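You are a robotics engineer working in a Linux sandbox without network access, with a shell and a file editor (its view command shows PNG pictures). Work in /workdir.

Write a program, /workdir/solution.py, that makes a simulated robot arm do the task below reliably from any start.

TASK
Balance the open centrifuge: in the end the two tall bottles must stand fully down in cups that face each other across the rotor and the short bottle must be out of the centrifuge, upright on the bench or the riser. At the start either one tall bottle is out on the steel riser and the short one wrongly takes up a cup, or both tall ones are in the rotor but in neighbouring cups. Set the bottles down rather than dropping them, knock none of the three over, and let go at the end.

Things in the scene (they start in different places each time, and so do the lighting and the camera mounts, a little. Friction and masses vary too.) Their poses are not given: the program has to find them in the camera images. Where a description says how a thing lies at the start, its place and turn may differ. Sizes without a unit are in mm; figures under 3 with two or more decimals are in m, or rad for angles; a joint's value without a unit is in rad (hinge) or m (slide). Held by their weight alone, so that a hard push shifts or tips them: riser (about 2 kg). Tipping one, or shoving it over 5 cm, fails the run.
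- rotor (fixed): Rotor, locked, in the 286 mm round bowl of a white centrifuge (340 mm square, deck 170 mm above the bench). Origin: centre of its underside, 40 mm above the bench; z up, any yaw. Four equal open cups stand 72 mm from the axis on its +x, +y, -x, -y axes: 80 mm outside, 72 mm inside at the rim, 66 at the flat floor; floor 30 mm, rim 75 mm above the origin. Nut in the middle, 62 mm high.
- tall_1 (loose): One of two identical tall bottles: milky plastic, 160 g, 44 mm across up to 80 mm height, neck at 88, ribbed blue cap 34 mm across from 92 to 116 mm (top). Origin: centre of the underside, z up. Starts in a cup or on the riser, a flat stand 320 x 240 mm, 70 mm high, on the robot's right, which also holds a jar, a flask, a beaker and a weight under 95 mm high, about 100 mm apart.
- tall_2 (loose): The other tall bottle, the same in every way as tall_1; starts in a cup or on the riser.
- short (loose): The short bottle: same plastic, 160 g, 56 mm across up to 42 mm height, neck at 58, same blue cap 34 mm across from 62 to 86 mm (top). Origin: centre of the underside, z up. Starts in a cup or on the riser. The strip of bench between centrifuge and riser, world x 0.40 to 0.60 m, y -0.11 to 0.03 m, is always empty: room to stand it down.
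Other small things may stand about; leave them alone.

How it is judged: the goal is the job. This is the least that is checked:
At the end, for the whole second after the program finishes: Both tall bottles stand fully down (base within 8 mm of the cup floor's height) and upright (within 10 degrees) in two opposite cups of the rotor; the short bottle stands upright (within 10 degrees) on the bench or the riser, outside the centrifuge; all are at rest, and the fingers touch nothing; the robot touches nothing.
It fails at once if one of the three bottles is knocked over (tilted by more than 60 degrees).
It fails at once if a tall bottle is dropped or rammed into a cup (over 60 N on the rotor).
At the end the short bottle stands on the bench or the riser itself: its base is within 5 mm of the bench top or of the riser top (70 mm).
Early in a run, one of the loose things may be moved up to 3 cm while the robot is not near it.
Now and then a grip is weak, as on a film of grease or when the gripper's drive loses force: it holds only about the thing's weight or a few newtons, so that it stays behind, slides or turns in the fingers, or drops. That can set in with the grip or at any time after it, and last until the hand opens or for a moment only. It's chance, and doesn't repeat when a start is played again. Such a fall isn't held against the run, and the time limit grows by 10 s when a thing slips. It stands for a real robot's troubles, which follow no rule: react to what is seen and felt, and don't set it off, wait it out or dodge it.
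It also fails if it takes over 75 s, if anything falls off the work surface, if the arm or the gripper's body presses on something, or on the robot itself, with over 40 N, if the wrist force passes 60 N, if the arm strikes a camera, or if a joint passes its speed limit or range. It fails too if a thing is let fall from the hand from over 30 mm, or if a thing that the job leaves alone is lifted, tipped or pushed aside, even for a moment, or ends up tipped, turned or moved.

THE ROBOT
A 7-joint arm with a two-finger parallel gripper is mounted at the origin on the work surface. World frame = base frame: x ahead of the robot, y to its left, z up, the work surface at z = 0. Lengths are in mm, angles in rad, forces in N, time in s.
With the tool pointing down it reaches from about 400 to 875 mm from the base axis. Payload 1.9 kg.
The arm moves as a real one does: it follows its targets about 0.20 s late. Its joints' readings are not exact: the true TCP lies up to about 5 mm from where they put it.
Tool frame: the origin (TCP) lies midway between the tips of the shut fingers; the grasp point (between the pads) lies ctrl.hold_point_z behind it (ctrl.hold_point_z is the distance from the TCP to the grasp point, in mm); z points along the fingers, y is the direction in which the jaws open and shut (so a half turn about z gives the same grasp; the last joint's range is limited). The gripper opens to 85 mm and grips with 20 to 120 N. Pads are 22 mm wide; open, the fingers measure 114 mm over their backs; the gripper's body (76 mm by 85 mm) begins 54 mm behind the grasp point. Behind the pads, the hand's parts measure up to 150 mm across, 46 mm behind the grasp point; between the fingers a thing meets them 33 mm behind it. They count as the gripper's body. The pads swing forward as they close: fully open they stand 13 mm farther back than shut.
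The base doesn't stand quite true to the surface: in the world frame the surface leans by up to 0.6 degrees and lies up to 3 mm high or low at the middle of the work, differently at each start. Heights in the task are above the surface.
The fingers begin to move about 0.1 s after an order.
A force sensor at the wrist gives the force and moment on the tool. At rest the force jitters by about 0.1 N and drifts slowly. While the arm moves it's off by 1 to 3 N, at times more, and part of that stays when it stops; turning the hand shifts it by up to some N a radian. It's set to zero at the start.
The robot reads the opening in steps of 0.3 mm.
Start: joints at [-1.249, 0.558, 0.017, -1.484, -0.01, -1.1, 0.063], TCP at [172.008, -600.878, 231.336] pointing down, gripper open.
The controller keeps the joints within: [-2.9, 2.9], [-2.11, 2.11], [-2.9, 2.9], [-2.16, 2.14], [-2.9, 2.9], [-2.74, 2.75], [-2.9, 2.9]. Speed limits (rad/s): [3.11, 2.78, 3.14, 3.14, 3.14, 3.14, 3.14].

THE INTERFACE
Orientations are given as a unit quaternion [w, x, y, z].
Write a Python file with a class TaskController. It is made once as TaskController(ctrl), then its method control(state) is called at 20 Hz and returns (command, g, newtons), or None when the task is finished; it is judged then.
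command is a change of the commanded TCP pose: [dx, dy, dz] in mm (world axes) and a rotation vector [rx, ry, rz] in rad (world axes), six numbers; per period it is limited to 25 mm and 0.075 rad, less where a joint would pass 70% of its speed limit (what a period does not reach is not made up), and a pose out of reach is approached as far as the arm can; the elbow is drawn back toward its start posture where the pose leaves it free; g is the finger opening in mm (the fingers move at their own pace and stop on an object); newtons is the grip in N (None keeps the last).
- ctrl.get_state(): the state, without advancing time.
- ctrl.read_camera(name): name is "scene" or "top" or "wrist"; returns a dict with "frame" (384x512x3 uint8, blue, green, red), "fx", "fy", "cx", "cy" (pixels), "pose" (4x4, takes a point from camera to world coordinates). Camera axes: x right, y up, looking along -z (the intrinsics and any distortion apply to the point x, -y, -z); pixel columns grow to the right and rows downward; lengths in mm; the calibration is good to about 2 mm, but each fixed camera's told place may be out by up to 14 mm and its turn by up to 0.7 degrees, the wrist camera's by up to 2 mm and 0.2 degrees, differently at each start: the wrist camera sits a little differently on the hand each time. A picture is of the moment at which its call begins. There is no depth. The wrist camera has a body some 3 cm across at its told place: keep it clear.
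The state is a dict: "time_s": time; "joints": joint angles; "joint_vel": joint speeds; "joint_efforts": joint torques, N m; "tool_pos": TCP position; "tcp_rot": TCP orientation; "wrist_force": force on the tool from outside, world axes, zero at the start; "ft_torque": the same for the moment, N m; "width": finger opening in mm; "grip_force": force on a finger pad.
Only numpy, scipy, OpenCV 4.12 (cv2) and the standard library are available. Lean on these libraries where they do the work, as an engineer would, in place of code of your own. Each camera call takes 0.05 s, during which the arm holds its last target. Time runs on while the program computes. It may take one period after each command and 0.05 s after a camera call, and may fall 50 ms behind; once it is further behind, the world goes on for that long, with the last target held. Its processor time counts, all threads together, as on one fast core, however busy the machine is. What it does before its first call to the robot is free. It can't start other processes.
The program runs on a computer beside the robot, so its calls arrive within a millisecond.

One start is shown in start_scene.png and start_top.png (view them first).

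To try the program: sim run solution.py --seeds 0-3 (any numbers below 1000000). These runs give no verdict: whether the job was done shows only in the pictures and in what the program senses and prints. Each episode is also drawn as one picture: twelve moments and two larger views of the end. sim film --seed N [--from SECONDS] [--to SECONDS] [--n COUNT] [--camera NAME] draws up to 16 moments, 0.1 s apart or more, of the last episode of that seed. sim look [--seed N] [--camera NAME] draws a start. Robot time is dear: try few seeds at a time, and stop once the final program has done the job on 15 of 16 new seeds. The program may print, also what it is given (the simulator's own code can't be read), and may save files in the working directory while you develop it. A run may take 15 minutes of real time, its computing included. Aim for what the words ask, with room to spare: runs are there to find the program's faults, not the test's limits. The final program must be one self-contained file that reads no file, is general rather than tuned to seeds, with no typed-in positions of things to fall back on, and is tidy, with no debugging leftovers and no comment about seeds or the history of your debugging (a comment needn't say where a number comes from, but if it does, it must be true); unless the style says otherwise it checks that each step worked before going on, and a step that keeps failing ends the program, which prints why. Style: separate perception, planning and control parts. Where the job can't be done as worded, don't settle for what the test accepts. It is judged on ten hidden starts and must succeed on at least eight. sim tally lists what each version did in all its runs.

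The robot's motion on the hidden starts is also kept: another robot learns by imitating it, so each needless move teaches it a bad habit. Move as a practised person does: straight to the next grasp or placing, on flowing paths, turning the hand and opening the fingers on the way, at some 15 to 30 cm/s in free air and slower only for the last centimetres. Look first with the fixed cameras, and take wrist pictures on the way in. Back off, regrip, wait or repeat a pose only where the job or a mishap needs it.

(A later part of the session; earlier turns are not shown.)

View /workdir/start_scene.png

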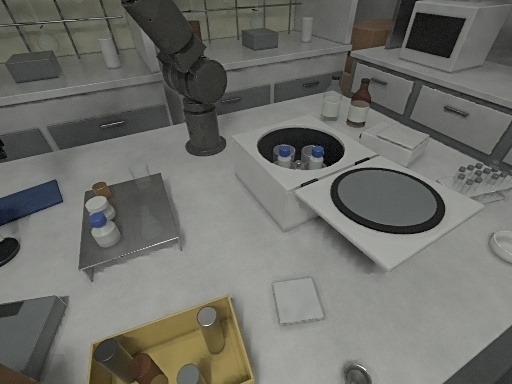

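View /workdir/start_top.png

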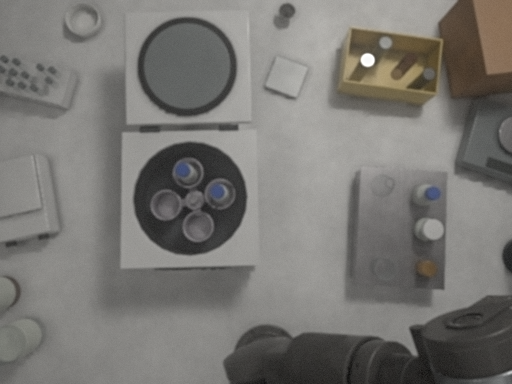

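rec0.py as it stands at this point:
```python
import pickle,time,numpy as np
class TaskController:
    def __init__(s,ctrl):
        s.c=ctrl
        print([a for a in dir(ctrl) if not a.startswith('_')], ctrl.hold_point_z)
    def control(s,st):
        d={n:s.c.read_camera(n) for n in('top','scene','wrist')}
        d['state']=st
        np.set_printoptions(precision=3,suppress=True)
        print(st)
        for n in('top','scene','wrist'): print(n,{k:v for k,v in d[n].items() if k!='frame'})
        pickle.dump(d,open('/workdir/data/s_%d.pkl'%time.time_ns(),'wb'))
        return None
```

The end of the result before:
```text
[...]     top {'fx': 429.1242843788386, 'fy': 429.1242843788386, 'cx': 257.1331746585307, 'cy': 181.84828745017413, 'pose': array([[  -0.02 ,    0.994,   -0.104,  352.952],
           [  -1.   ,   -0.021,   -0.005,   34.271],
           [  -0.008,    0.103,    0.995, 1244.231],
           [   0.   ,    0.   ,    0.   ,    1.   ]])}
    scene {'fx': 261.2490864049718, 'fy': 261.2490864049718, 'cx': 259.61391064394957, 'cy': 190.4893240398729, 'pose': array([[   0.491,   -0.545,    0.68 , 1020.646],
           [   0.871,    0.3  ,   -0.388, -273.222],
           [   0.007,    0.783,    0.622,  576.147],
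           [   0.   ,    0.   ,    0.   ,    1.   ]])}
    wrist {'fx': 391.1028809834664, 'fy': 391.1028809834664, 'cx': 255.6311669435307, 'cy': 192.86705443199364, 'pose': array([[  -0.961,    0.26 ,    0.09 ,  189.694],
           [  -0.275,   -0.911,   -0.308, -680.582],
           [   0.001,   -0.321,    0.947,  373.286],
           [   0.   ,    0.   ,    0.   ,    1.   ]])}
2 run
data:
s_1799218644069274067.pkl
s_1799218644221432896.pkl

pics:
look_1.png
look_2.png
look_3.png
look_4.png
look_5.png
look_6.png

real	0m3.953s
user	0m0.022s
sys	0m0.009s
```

```bash
cd /workdir; sed -i '/print/d' rec0.py; sed -i "s/^        for n in('top','scene','wrist'):.*//" rec0.py; sim run rec0.py --seeds 2-15 | grep -c ran; cat > ld.py <<'E'
import pickle,glob
D=[pickle.load(open(f,'rb')) for f in sorted(glob.glob('/workdir/data/s_*.pkl'))]
E
python3 -c "
from ld import *
import cv2,numpy as np
for n in('top','scene'):
  ims=[d[n]['frame'] for d in D]
  cv2.imwrite(n+'.png',np.vstack([np.hstack(ims[i:i+4]) for i in range(0,16,4)]))
"
```

View /workdir/top.png

View /workdir/scene.png

```text
14
```

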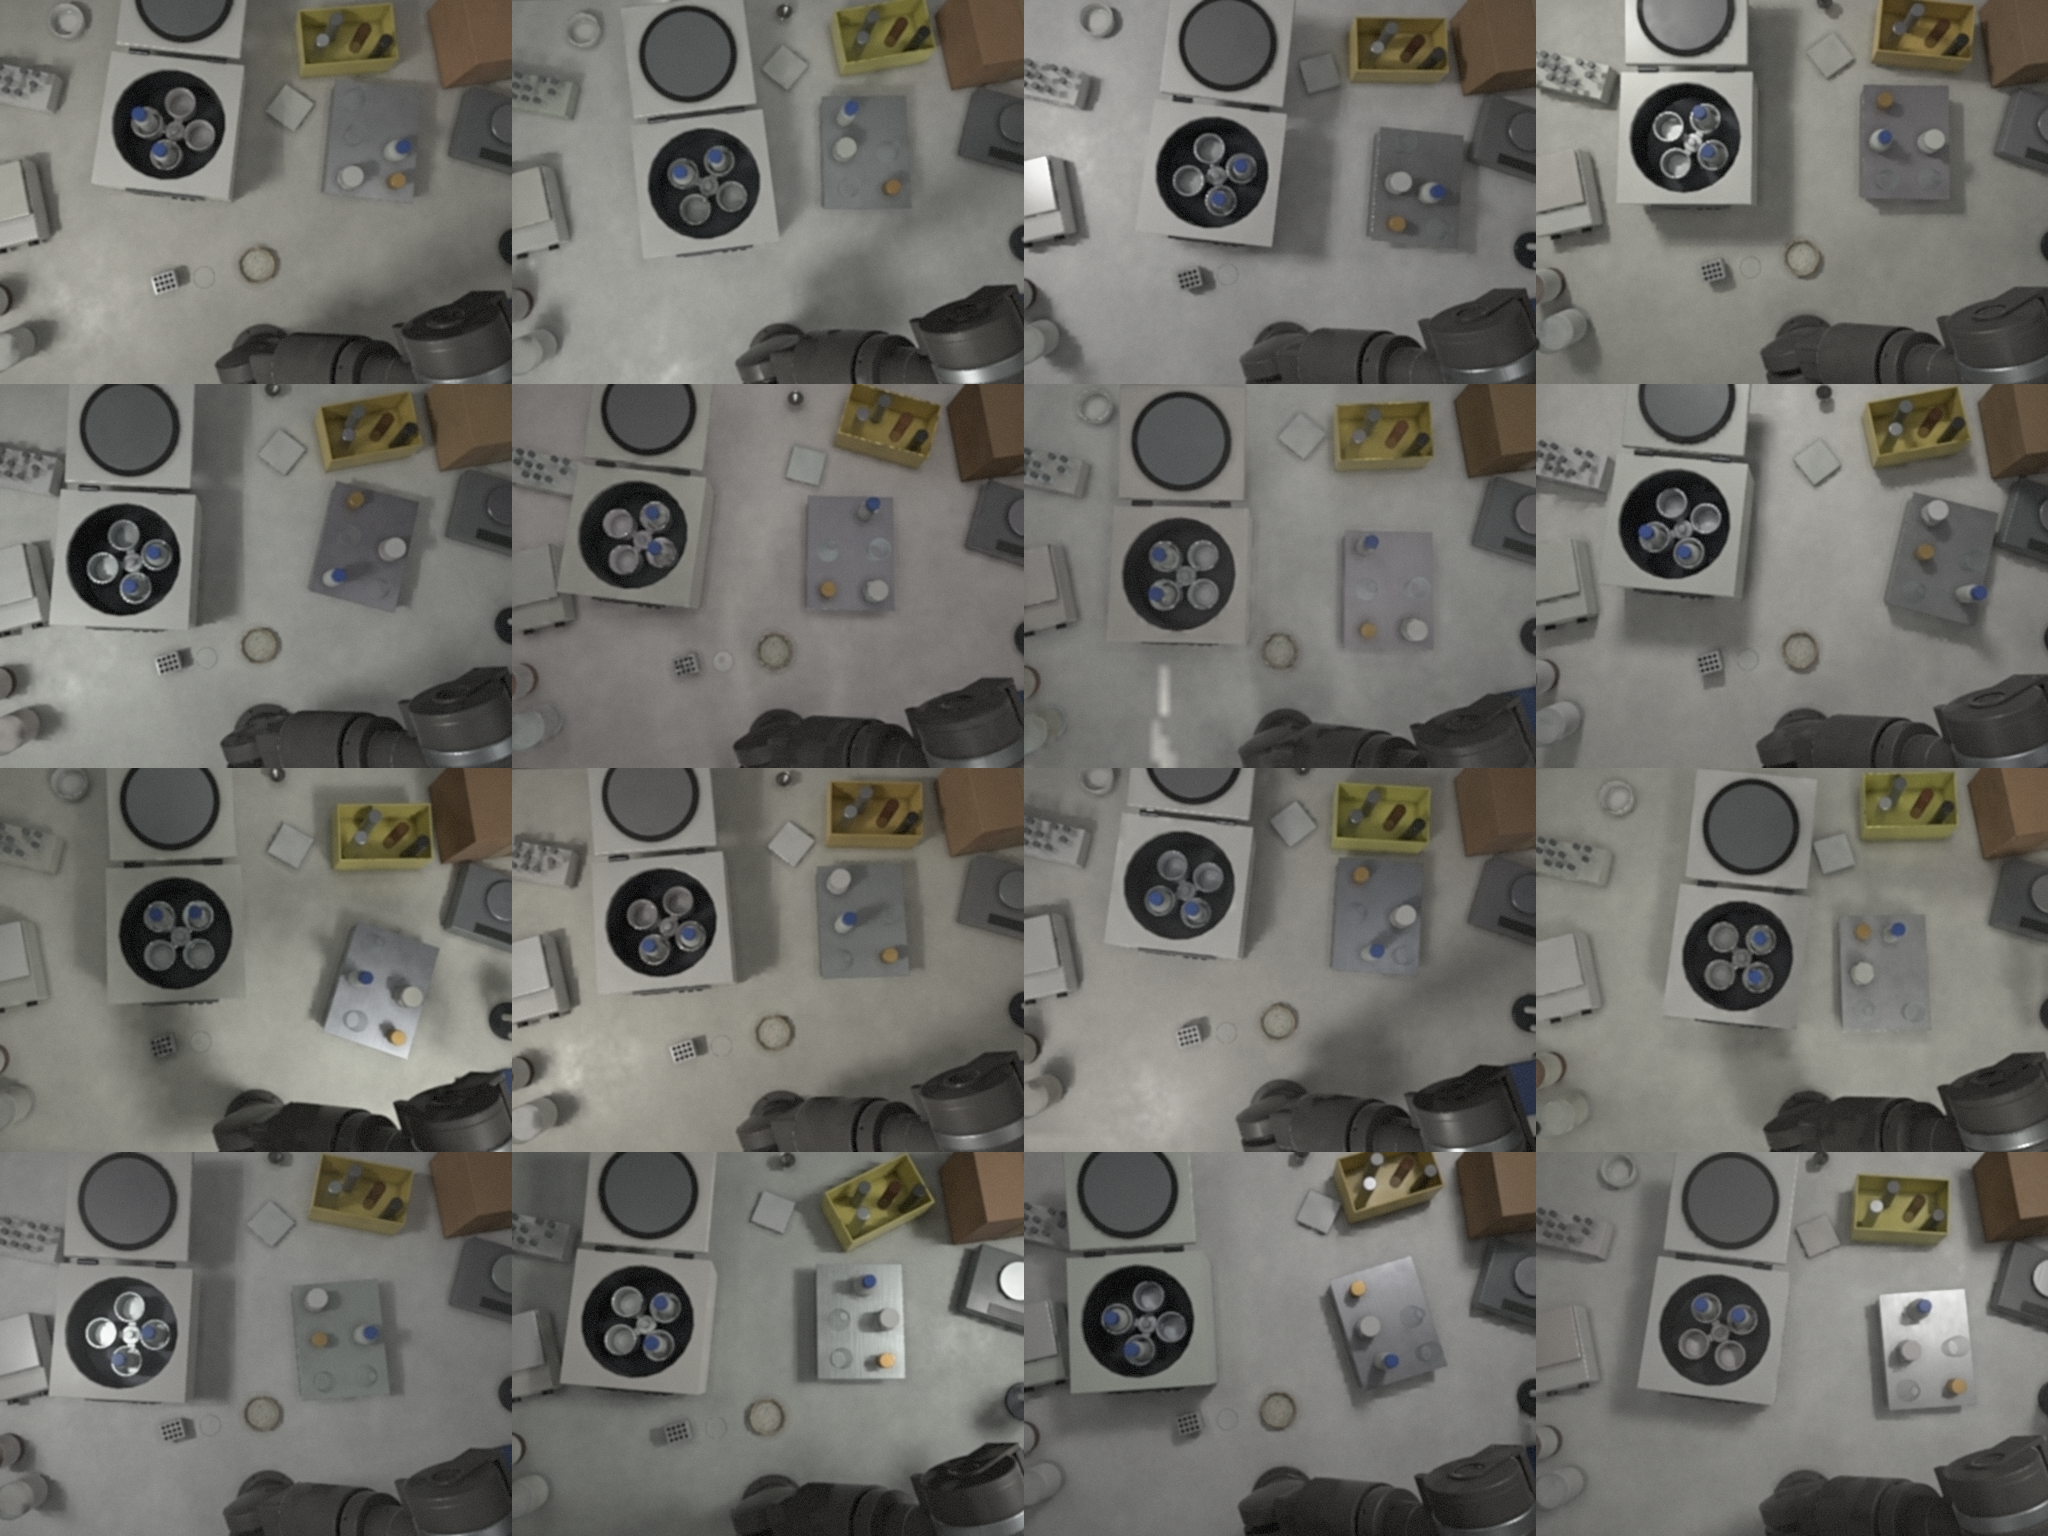

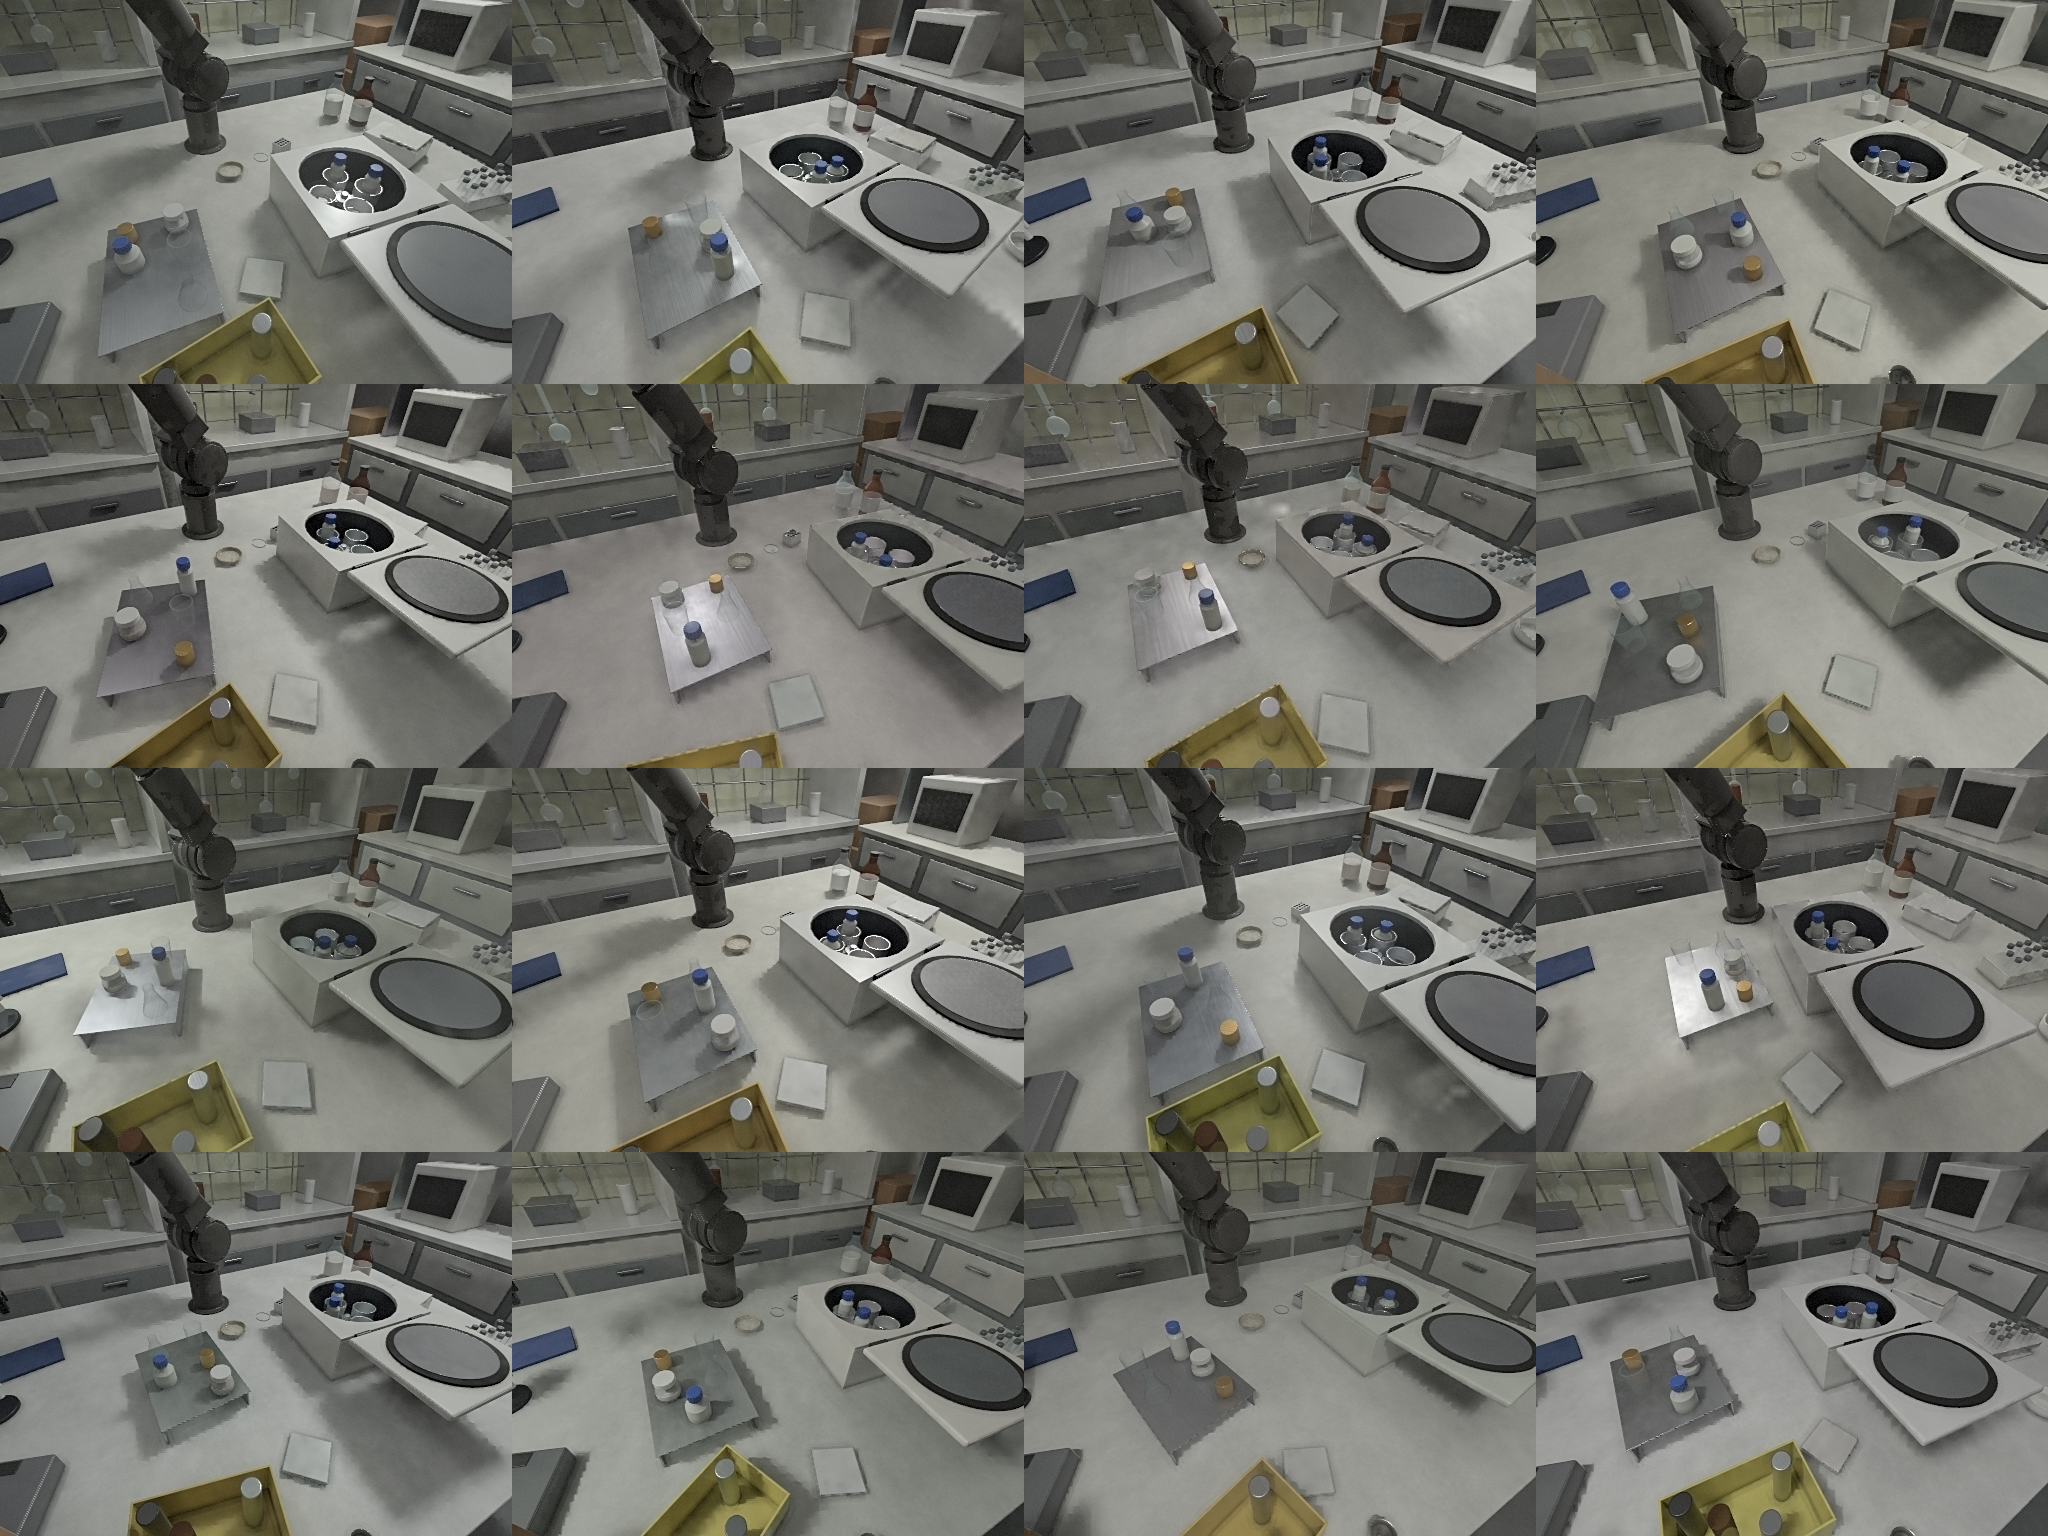

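```bash
cd /workdir; cat > rec1.py <<'E'
import pickle,time,numpy as np,cv2
from scipy.spatial.transform import Rotation as Rot
def bp(c,u,v,z):
    d=c['pose'][:3,:3]@np.array([(u-c['cx'])/c['fx'],-(v-c['cy'])/c['fy'],-1]);o=c['pose'][:3,3]
    return o+d*(z-o[2])/d[2]
class TaskController:
    def __init__(s,ctrl):
        s.c=ctrl; s.g=s.run(); s.log=[]; s.fr=[]
    def control(s,st):
        s.st=st
        return next(s.g,None)
    def go(s,p,T,w,cam):
        a=s.p.copy(); n=int(T/0.05)
        for i in range(1,n+1):
            u=i/n; u=u*u*(3-2*u); q=a+(p-a)*u
            if cam and i%cam==0: s.fr.append((s.c.get_state(),s.c.read_camera('wrist')))
            d=q-s.p; s.p=q; s.log.append((s.st,q,w))
            yield np.r_[d,0,0,0],w,40
    def run(s):
        top=s.c.read_camera('top'); sc=s.c.read_camera('scene')
        h=cv2.cvtColor(top['frame'],cv2.COLOR_BGR2HSV)
        m=cv2.inRange(h,(100,90,50),(130,255,255))
        n,l,stt,ce=cv2.connectedComponentsWithStats(m)
        P=[bp(top,*ce[i],175) for i in range(1,n) if 40<stt[i,4]<400]
        P=sorted([p for p in P if p[1]>0],key=lambda p:p[1]); print(P)
        s.p=s.st['tool_pos'].copy()
        yield from s.go(np.r_[P[0][:2],270],3.5,55,5)
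        yield from s.go(np.r_[P[0][:2],270],0.6,55,0)
        yield from s.go(np.r_[P[0][:2],200],0.8,55,4)
        yield from s.go(np.r_[P[0][:2],200],0.8,34,8)
        pickle.dump((top,sc,s.log,s.fr),open('/workdir/data/f_%d.pkl'%time.time_ns(),'wb'))
E
sim run rec1.py --seeds 3;sim run rec1.py --seeds 8; sim run rec1.py --seeds 12
cat > v1.py <<'E'
import pickle,glob,cv2,numpy as np
F=[pickle.load(open(f,'rb')) for f in sorted(glob.glob('data/f_*.pkl'))]
rows=[np.hstack([f[3][i][1]['frame'] for i in (6,9,13,19)]) for f in F]
cv2.imwrite('m.png',np.vstack(rows))
np.set_printoptions(precision=1,suppress=True,linewidth=200)
for st,q,w in F[0][2][::2]: print(round(st['time_s'],2),q,st['tool_pos']-q,st['wrist_force'],round(st['width'],1),st['joints'].round(2))
E
python3 v1.py
```

View /workdir/m.png

```text
seed 3: ran (8.05 s)
  peaks (forces smoothed over 0.04 s; joint_speed as a share of its limit): {'wrist_N': 1.03, 'joint_speed': 0.3}
  printed:
    [array([528.31529271, 256.10187921, 175.        ])]
seed 3 drawn, picture: /workdir/pics/film_17_3.png
1 run
seed 8: ran (8.05 s)
  peaks (forces smoothed over 0.04 s; joint_speed as a share of its limit): {'wrist_N': 1.0, 'joint_speed': 0.26}
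  printed:
    [array([565.35717965, 167.433587  , 175.        ]), array([557.40328112, 265.27369877, 175.        ])]
seed 8 drawn, picture: /workdir/pics/film_18_8.png
1 run
seed 12: ran (8.05 s)
  peaks (forces smoothed over 0.04 s; joint_speed as a share of its limit): {'wrist_N': 1.09, 'joint_speed': 0.32}
  printed:
    [array([548.77831016, 300.98332852, 175.        ]), array([447.73053963, 321.57799787, 175.        ])]
seed 12 drawn, picture: /workdir/pics/film_19_12.png
1 run
0.0 [ 172.2 -600.   230.4] [-0.2 -0.5 -0. ] [0. 0. 0.] 85.5 [-1.2  0.6  0.  -1.5 -0.  -1.1  0.1]
0.2 [ 173.9 -595.9  230.6] [-1.9 -4.7  0.6] [-0.2 -0.1  0.2] 85.5 [-1.2  0.6  0.  -1.5 -0.  -1.1  0.1]
0.3 [ 177.2 -588.   231. ] [ -5.2 -12.6   0.8] [-0.3  0.2 -0.5] 73.3 [-1.2  0.6  0.  -1.5 -0.  -1.1  0.1]
0.45 [ 182.  -576.5  231.5] [ -8.2 -20.6   1.3] [-0.5 -0.5 -0.3] 55.1 [-1.2  0.6  0.  -1.5 -0.  -1.1  0.1]
0.55 [ 188.2 -561.7  232.2] [-11.6 -29.2   0.1] [ 0.1 -0.3  0.4] 55.1 [-1.2  0.5  0.  -1.5 -0.  -1.1  0.1]
0.7 [ 195.6 -543.7  233. ] [-13.  -31.1  -0.3] [ 0.3  0.6 -0.2] 55.1 [-1.2  0.5  0.  -1.6 -0.  -1.1  0.1]
0.8 [ 204.3 -522.9  234. ] [-16.5 -41.1  -0.1] [-0.4 -0.1 -1. ] 55.1 [-1.2  0.5  0.  -1.6 -0.  -1.1  0.1]
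0.9 [ 214.1 -499.4  235.1] [-20.4 -50.1  -1.1] [ 0.1  0.6 -1. ] 55.1 [-1.2  0.5 -0.  -1.6 -0.  -1.1  0.1]
1.05 [ 224.8 -473.5  236.3] [-19.8 -49.6  -0.5] [-0.2  0.5 -1.3] 55.1 [-1.1  0.5 -0.  -1.7  0.  -1.   0.1]
1.15 [ 236.5 -445.4  237.6] [-24.3 -60.4  -1.1] [-0.6 -0.3 -0.5] 55.1 [-1.1  0.4 -0.  -1.7  0.  -1.   0.2]
1.3 [ 249.  -415.5  239. ] [-22.3 -55.6  -1.2] [ 0.3  0.3 -0.4] 55.1 [-1.   0.4 -0.  -1.8  0.  -1.   0.2]
1.4 [ 262.1 -383.9  240.4] [-26.5 -66.6  -0.8] [-0.  -1.  -0.2] 55.1 [-1.   0.4 -0.  -1.8  0.  -1.   0.3]
1.5 [ 275.9 -350.8  241.9] [-30.3 -75.2  -1.9] [-1.1 -0.4 -1.5] 55.1 [-1.   0.3 -0.  -1.8  0.  -1.   0.3]
1.65 [ 290.1 -316.5  243.5] [-27.7 -68.7  -1. ] [-1.   0.2  0.5] 55.1 [-0.9  0.3 -0.  -1.9  0.  -1.   0.4]
1.75 [ 304.8 -281.3  245.2] [-32.7 -79.4  -1.5] [ 0.5 -1.5  0.7] 55.1 [-0.8  0.3 -0.  -1.9  0.  -0.9  0.4]
1.9 [ 319.8 -245.3  246.8] [-29.7 -69.6  -1.5] [ 0.6  0.  -1.9] 55.1 [-0.7  0.2 -0.  -2.   0.  -0.9  0.6]
2.0 [ 334.9 -208.9  248.5] [-33.1 -79.   -1.5] [-0.7 -0.1  0.8] 55.1 [-0.7  0.2 -0.  -2.   0.  -0.9  0.6]
2.1 [ 350.2 -172.2  250.2] [-35.9 -85.7  -2.4] [-1.6 -0.5  0.1] 55.1 [-0.6  0.2  0.  -2.   0.  -0.9  0.7]
2.25 [ 365.4 -135.5  251.9] [-31.1 -75.3  -1.6] [0.8 0.5 0.5] 55.1 [-0.5  0.1  0.  -2.1  0.  -0.9  0.8]
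2.35 [380.6 -99.1 253.6] [-34.5 -84.4  -2.1] [ 0.2  0.4 -0.3] 55.1 [-0.5  0.1  0.1 -2.1  0.  -0.9  0.9]
2.5 [395.5 -63.2 255.2] [-27.3 -71.7  -1.6] [ 0.3 -0.1 -0.3] 55.1 [-0.3  0.1  0.1 -2.1 -0.  -0.9  1.1]
2.6 [410.2 -27.9 256.9] [-32.1 -78.9  -2.5] [ 0.2 -0.3 -1.3] 55.1 [-0.3  0.1  0.1 -2.1 -0.  -0.9  1.1]
2.7 [424.4   6.4 258.5] [-38.4 -83.5  -4. ] [ 0.2 -0.  -1.9] 55.1 [-0.2  0.1  0.1 -2.1 -0.  -0.9  1.2]
2.85 [438.2  39.4 260. ] [-33.8 -70.8  -2.7] [ 1.1  0.1 -0.1] 55.1 [-0.1  0.1  0.2 -2.1 -0.  -1.   1.3]
2.95 [451.4  71.1 261.4] [-36.4 -76.9  -2.8] [-0.9 -1.1 -0.9] 55.1 [-0.1  0.1  0.2 -2.  -0.  -1.   1.4]
3.1 [463.8 101.  262.8] [-29.9 -62.9  -2. ] [-1.7  0.7 -0.5] 55.1 [-0.   0.2  0.2 -2.  -0.  -1.   1.5]
3.2 [475.5 129.1 264.1] [-32.1 -66.8  -2.6] [-0.6 -0.7 -0.6] 55.1 [ 0.   0.2  0.2 -2.  -0.  -1.   1.6]
3.3 [486.2 155.  265.3] [-32.2 -68.3  -2.1] [ 0.3 -0.7 -0.4] 55.1 [ 0.1  0.2  0.2 -1.9 -0.1 -1.   1.6]
3.45 [496.  178.4 266.4] [-26.5 -54.5  -1.9] [-0.9  0.7 -0.5] 55.1 [ 0.1  0.2  0.2 -1.9 -0.1 -1.   1.7]
3.55 [504.7 199.3 267.4] [-27.1 -55.7  -1.8] [-1.1  1.1 -0. ] 55.1 [ 0.1  0.3  0.3 -1.8 -0.1 -1.   1.7]
3.7 [512.2 217.3 268.2] [-20.9 -42.   -0.8] [1.  0.9 0. ] 55.1 [ 0.2  0.3  0.3 -1.8 -0.1 -1.1  1.8]
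3.8 [518.3 232.1 268.9] [-20.8 -40.7  -1.4] [ 0.3  0.8 -0.6] 55.1 [ 0.2  0.3  0.3 -1.8 -0.1 -1.1  1.8]
3.9 [523.1 243.6 269.4] [-19.  -36.9  -0.7] [ 0.2 -0.1  0.1] 55.1 [ 0.2  0.3  0.3 -1.7 -0.1 -1.1  1.9]
4.05 [526.4 251.5 269.8] [-13.2 -23.9  -0. ] [-0.3 -0.3  0.2] 55.1 [ 0.3  0.4  0.3 -1.7 -0.1 -1.1  1.9]
4.15 [528.1 255.6 270. ] [ -9.4 -17.5   0.5] [ 0.5 -0.3 -0.8] 55.1 [ 0.3  0.4  0.3 -1.6 -0.1 -1.1  1.9]
4.3 [528.3 256.1 270. ] [-4.4 -3.4  0.4] [ 0.3  0.6 -0. ] 55.1 [ 0.3  0.4  0.3 -1.6 -0.1 -1.1  1.9]
4.4 [528.3 256.1 270. ] [-2.4 -0.2  0.3] [-0.2  0.1 -0.1] 55.1 [ 0.3  0.4  0.3 -1.6 -0.1 -1.1  1.9]
4.5 [528.3 256.1 270. ] [-0.8 -0.6  0.7] [-0.4 -0.  -0.1] 55.1 [ 0.3  0.4  0.2 -1.6 -0.1 -1.1  1.9]
4.6 [528.3 256.1 270. ] [ 0.4 -1.4  1.3] [-0.2 -0.1  0.1] 55.1 [ 0.3  0.4  0.2 -1.6 -0.1 -1.1  1.9]
4.7 [528.3 256.1 270. ] [ 1.3 -2.2  1.6] [ 0.3 -0.4  0.3] 55.1 [ 0.3  0.4  0.2 -1.6 -0.1 -1.1  1.9]
4.8 [528.3 256.1 270. ] [ 0.8 -1.5  1.4] [-0.3  0.1 -0.6] 55.1 [ 0.4  0.4  0.2 -1.6 -0.1 -1.1  1.9]
4.9 [528.3 256.1 267. ] [ 0.5 -1.   4.2] [-0.5  0.2 -0.2] 55.1 [ 0.4  0.4  0.2 -1.6 -0.1 -1.1  1.9]
5.0 [528.3 256.1 259.1] [ 0.2 -0.9 11.7] [-0.3  0.  -0.3] 55.1 [ 0.4  0.4  0.2 -1.6 -0.1 -1.1  1.9]
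5.15 [528.3 256.1 247.9] [ 0.4 -0.7 20.1] [-0.  -0.2 -0.1] 55.1 [ 0.4  0.4  0.2 -1.6 -0.1 -1.1  1.9]
5.25 [528.3 256.1 235. ] [ 3.4  1.3 29.5] [ 0.5 -0.6  0.8] 55.1 [ 0.4  0.4  0.2 -1.6 -0.1 -1.1  1.9]
5.4 [528.3 256.1 222.1] [ 2.2  0.6 27.8] [-0.1  0.1  0.1] 55.1 [ 0.4  0.5  0.2 -1.6 -0.1 -1.1  1.9]
5.5 [528.3 256.1 210.9] [ 1.4  0.4 28.8] [-0.2 -0.3 -0.4] 55.1 [ 0.4  0.5  0.2 -1.6 -0.1 -1.1  1.9]
5.65 [528.3 256.1 203. ] [ 0.4 -0.3 20.4] [0.2 0.  0.2] 55.1 [ 0.4  0.5  0.1 -1.6 -0.1 -1.   1.9]
5.75 [528.3 256.1 200. ] [ 0.3 -0.2 15. ] [0.3 0.3 0.2] 55.1 [ 0.4  0.5  0.1 -1.6 -0.1 -1.   1.9]
5.9 [528.3 256.1 200. ] [-0.1 -0.4  5. ] [-0.8  0.3 -0.7] 55.1 [ 0.4  0.5  0.1 -1.7 -0.1 -1.   1.9]
6.0 [528.3 256.1 200. ] [-0.1 -0.4  2.2] [-0.5 -0.  -0.8] 49.2 [ 0.4  0.5  0.1 -1.7 -0.1 -1.   1.9]
6.1 [528.3 256.1 200. ] [-0.1 -0.4  1.5] [-0.   0.  -0.3] 34.9 [ 0.4  0.5  0.1 -1.7 -0.1 -1.   1.9]
6.2 [528.3 256.1 200. ] [-0.4 -0.6  1.1] [-0.1 -0.1 -0. ] 34.0 [ 0.4  0.5  0.1 -1.7 -0.1 -1.   1.9]
6.35 [528.3 256.1 200. ] [-1.1 -1.   0.4] [-0.1  0.4 -0.3] 34.0 [ 0.4  0.5  0.1 -1.7 -0.1 -1.   1.9]
6.45 [528.3 256.1 200. ] [-1.6 -1.2 -0.1] [-0.1 -0.   0. ] 34.0 [ 0.4  0.5  0.1 -1.7 -0.1 -1.   1.9]
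6.55 [528.3 256.1 200. ] [-2.2 -1.5 -0.5] [-0.2  0.1 -0.1] 34.0 [ 0.4  0.5  0.1 -1.7 -0.1 -1.   1.9]
6.65 [528.3 256.1 200. ] [-2.6 -1.8 -0.9] [ 0.   0.4 -0.1] 34.0 [ 0.4  0.5  0.1 -1.7 -0.1 -1.   1.9]
```

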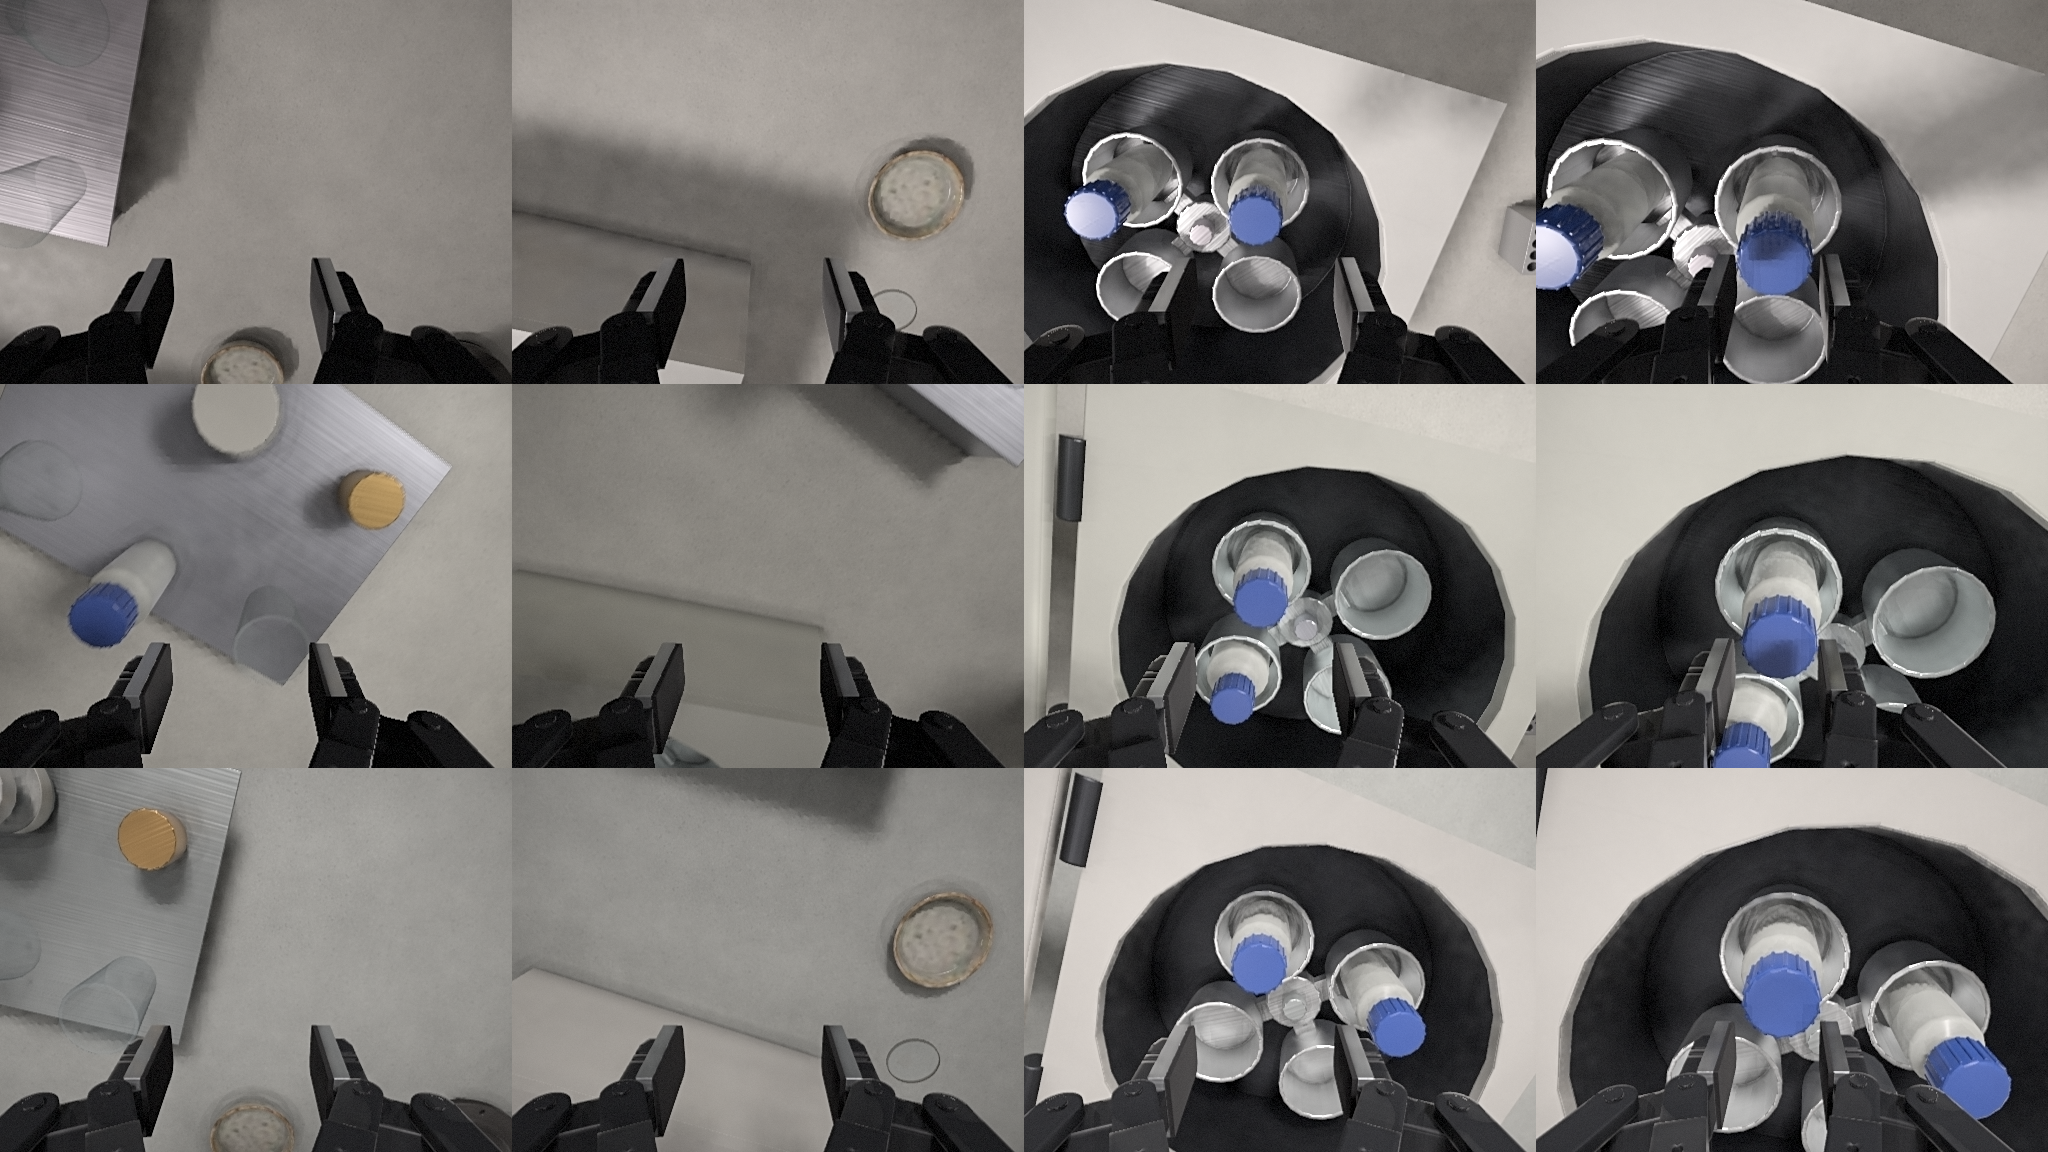

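```bash
cd /workdir; cat > t0.py <<'E'
from ld import *
import cv2,numpy as np,glob
def blue(f):
    f=cv2.GaussianBlur(f,(0,0),0.7).astype(np.float32)
    return (f[...,0]-0.5*(f[...,1]+f[...,2]))/(f[...,0]+25)
ims=[]
for i in (3,5,8,12,13,14):
    f=D[i]['top']['frame'][90:270,30:230]
    g=D[i]['scene']['frame'][80:260,250:450]
    ims.append(np.vstack([f,cv2.cvtColor(np.clip(blue(f)*500,0,255).astype(np.uint8),8),g,cv2.cvtColor(np.clip(blue(g)*500,0,255).astype(np.uint8),8)]))
cv2.imwrite('m.png',cv2.resize(np.hstack(ims),None,fx=1.7,fy=1.7))
F=[pickle.load(open(f,'rb')) for f in sorted(glob.glob('data/f_*.pkl'))]
r=[f[3][15][1]['frame'] for f in F]
cv2.imwrite('m2.png',np.vstack([np.hstack(r),np.hstack([cv2.cvtColor(np.clip(blue(g)*500,0,255).astype(np.uint8),8) for g in r])]))
from scipy.optimize import least_squares
for f in F:
    t=np.array([l[0]['time_s'] for l in f[2]]);q=np.array([l[1] for l in f[2]]);p=np.array([l[0]['tool_pos'] for l in f[2]])
    T=np.arange(0,t[-1]+.1,0.005);Q=q[np.searchsorted(t,T,'right')-1]
    best=[]
    for tau in (0.01,0.03,0.05,0.08,0.11,0.15):
        Y=Q.copy()
        for k in range(1,len(T)):Y[k]=Y[k-1]+(Q[k]-Y[k-1])*(1-np.exp(-.005/tau))
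        for d in np.arange(0,.25,.01):
            P=np.c_[[np.interp(t-d,T,Y[:,a]) for a in range(3)]].T
            best.append((np.sqrt(((P-p)**2).mean()),tau,d))
    print(sorted(best)[:3])
E
python3 t0.py
```

View /workdir/m.png

View /workdir/m2.png

```text
[(np.float64(1.7139668197961875), 0.15, np.float64(0.09)), (np.float64(1.8132010346565273), 0.11, np.float64(0.13)), (np.float64(1.9184631921272497), 0.15, np.float64(0.1))]
[(np.float64(1.6294859483395518), 0.15, np.float64(0.09)), (np.float64(1.6604597074936176), 0.11, np.float64(0.13)), (np.float64(1.8317116314183879), 0.08, np.float64(0.16))]
[(np.float64(1.7118658770817559), 0.15, np.float64(0.09)), (np.float64(1.8238324897738956), 0.11, np.float64(0.13)), (np.float64(1.9016965427121788), 0.15, np.float64(0.1))]
```

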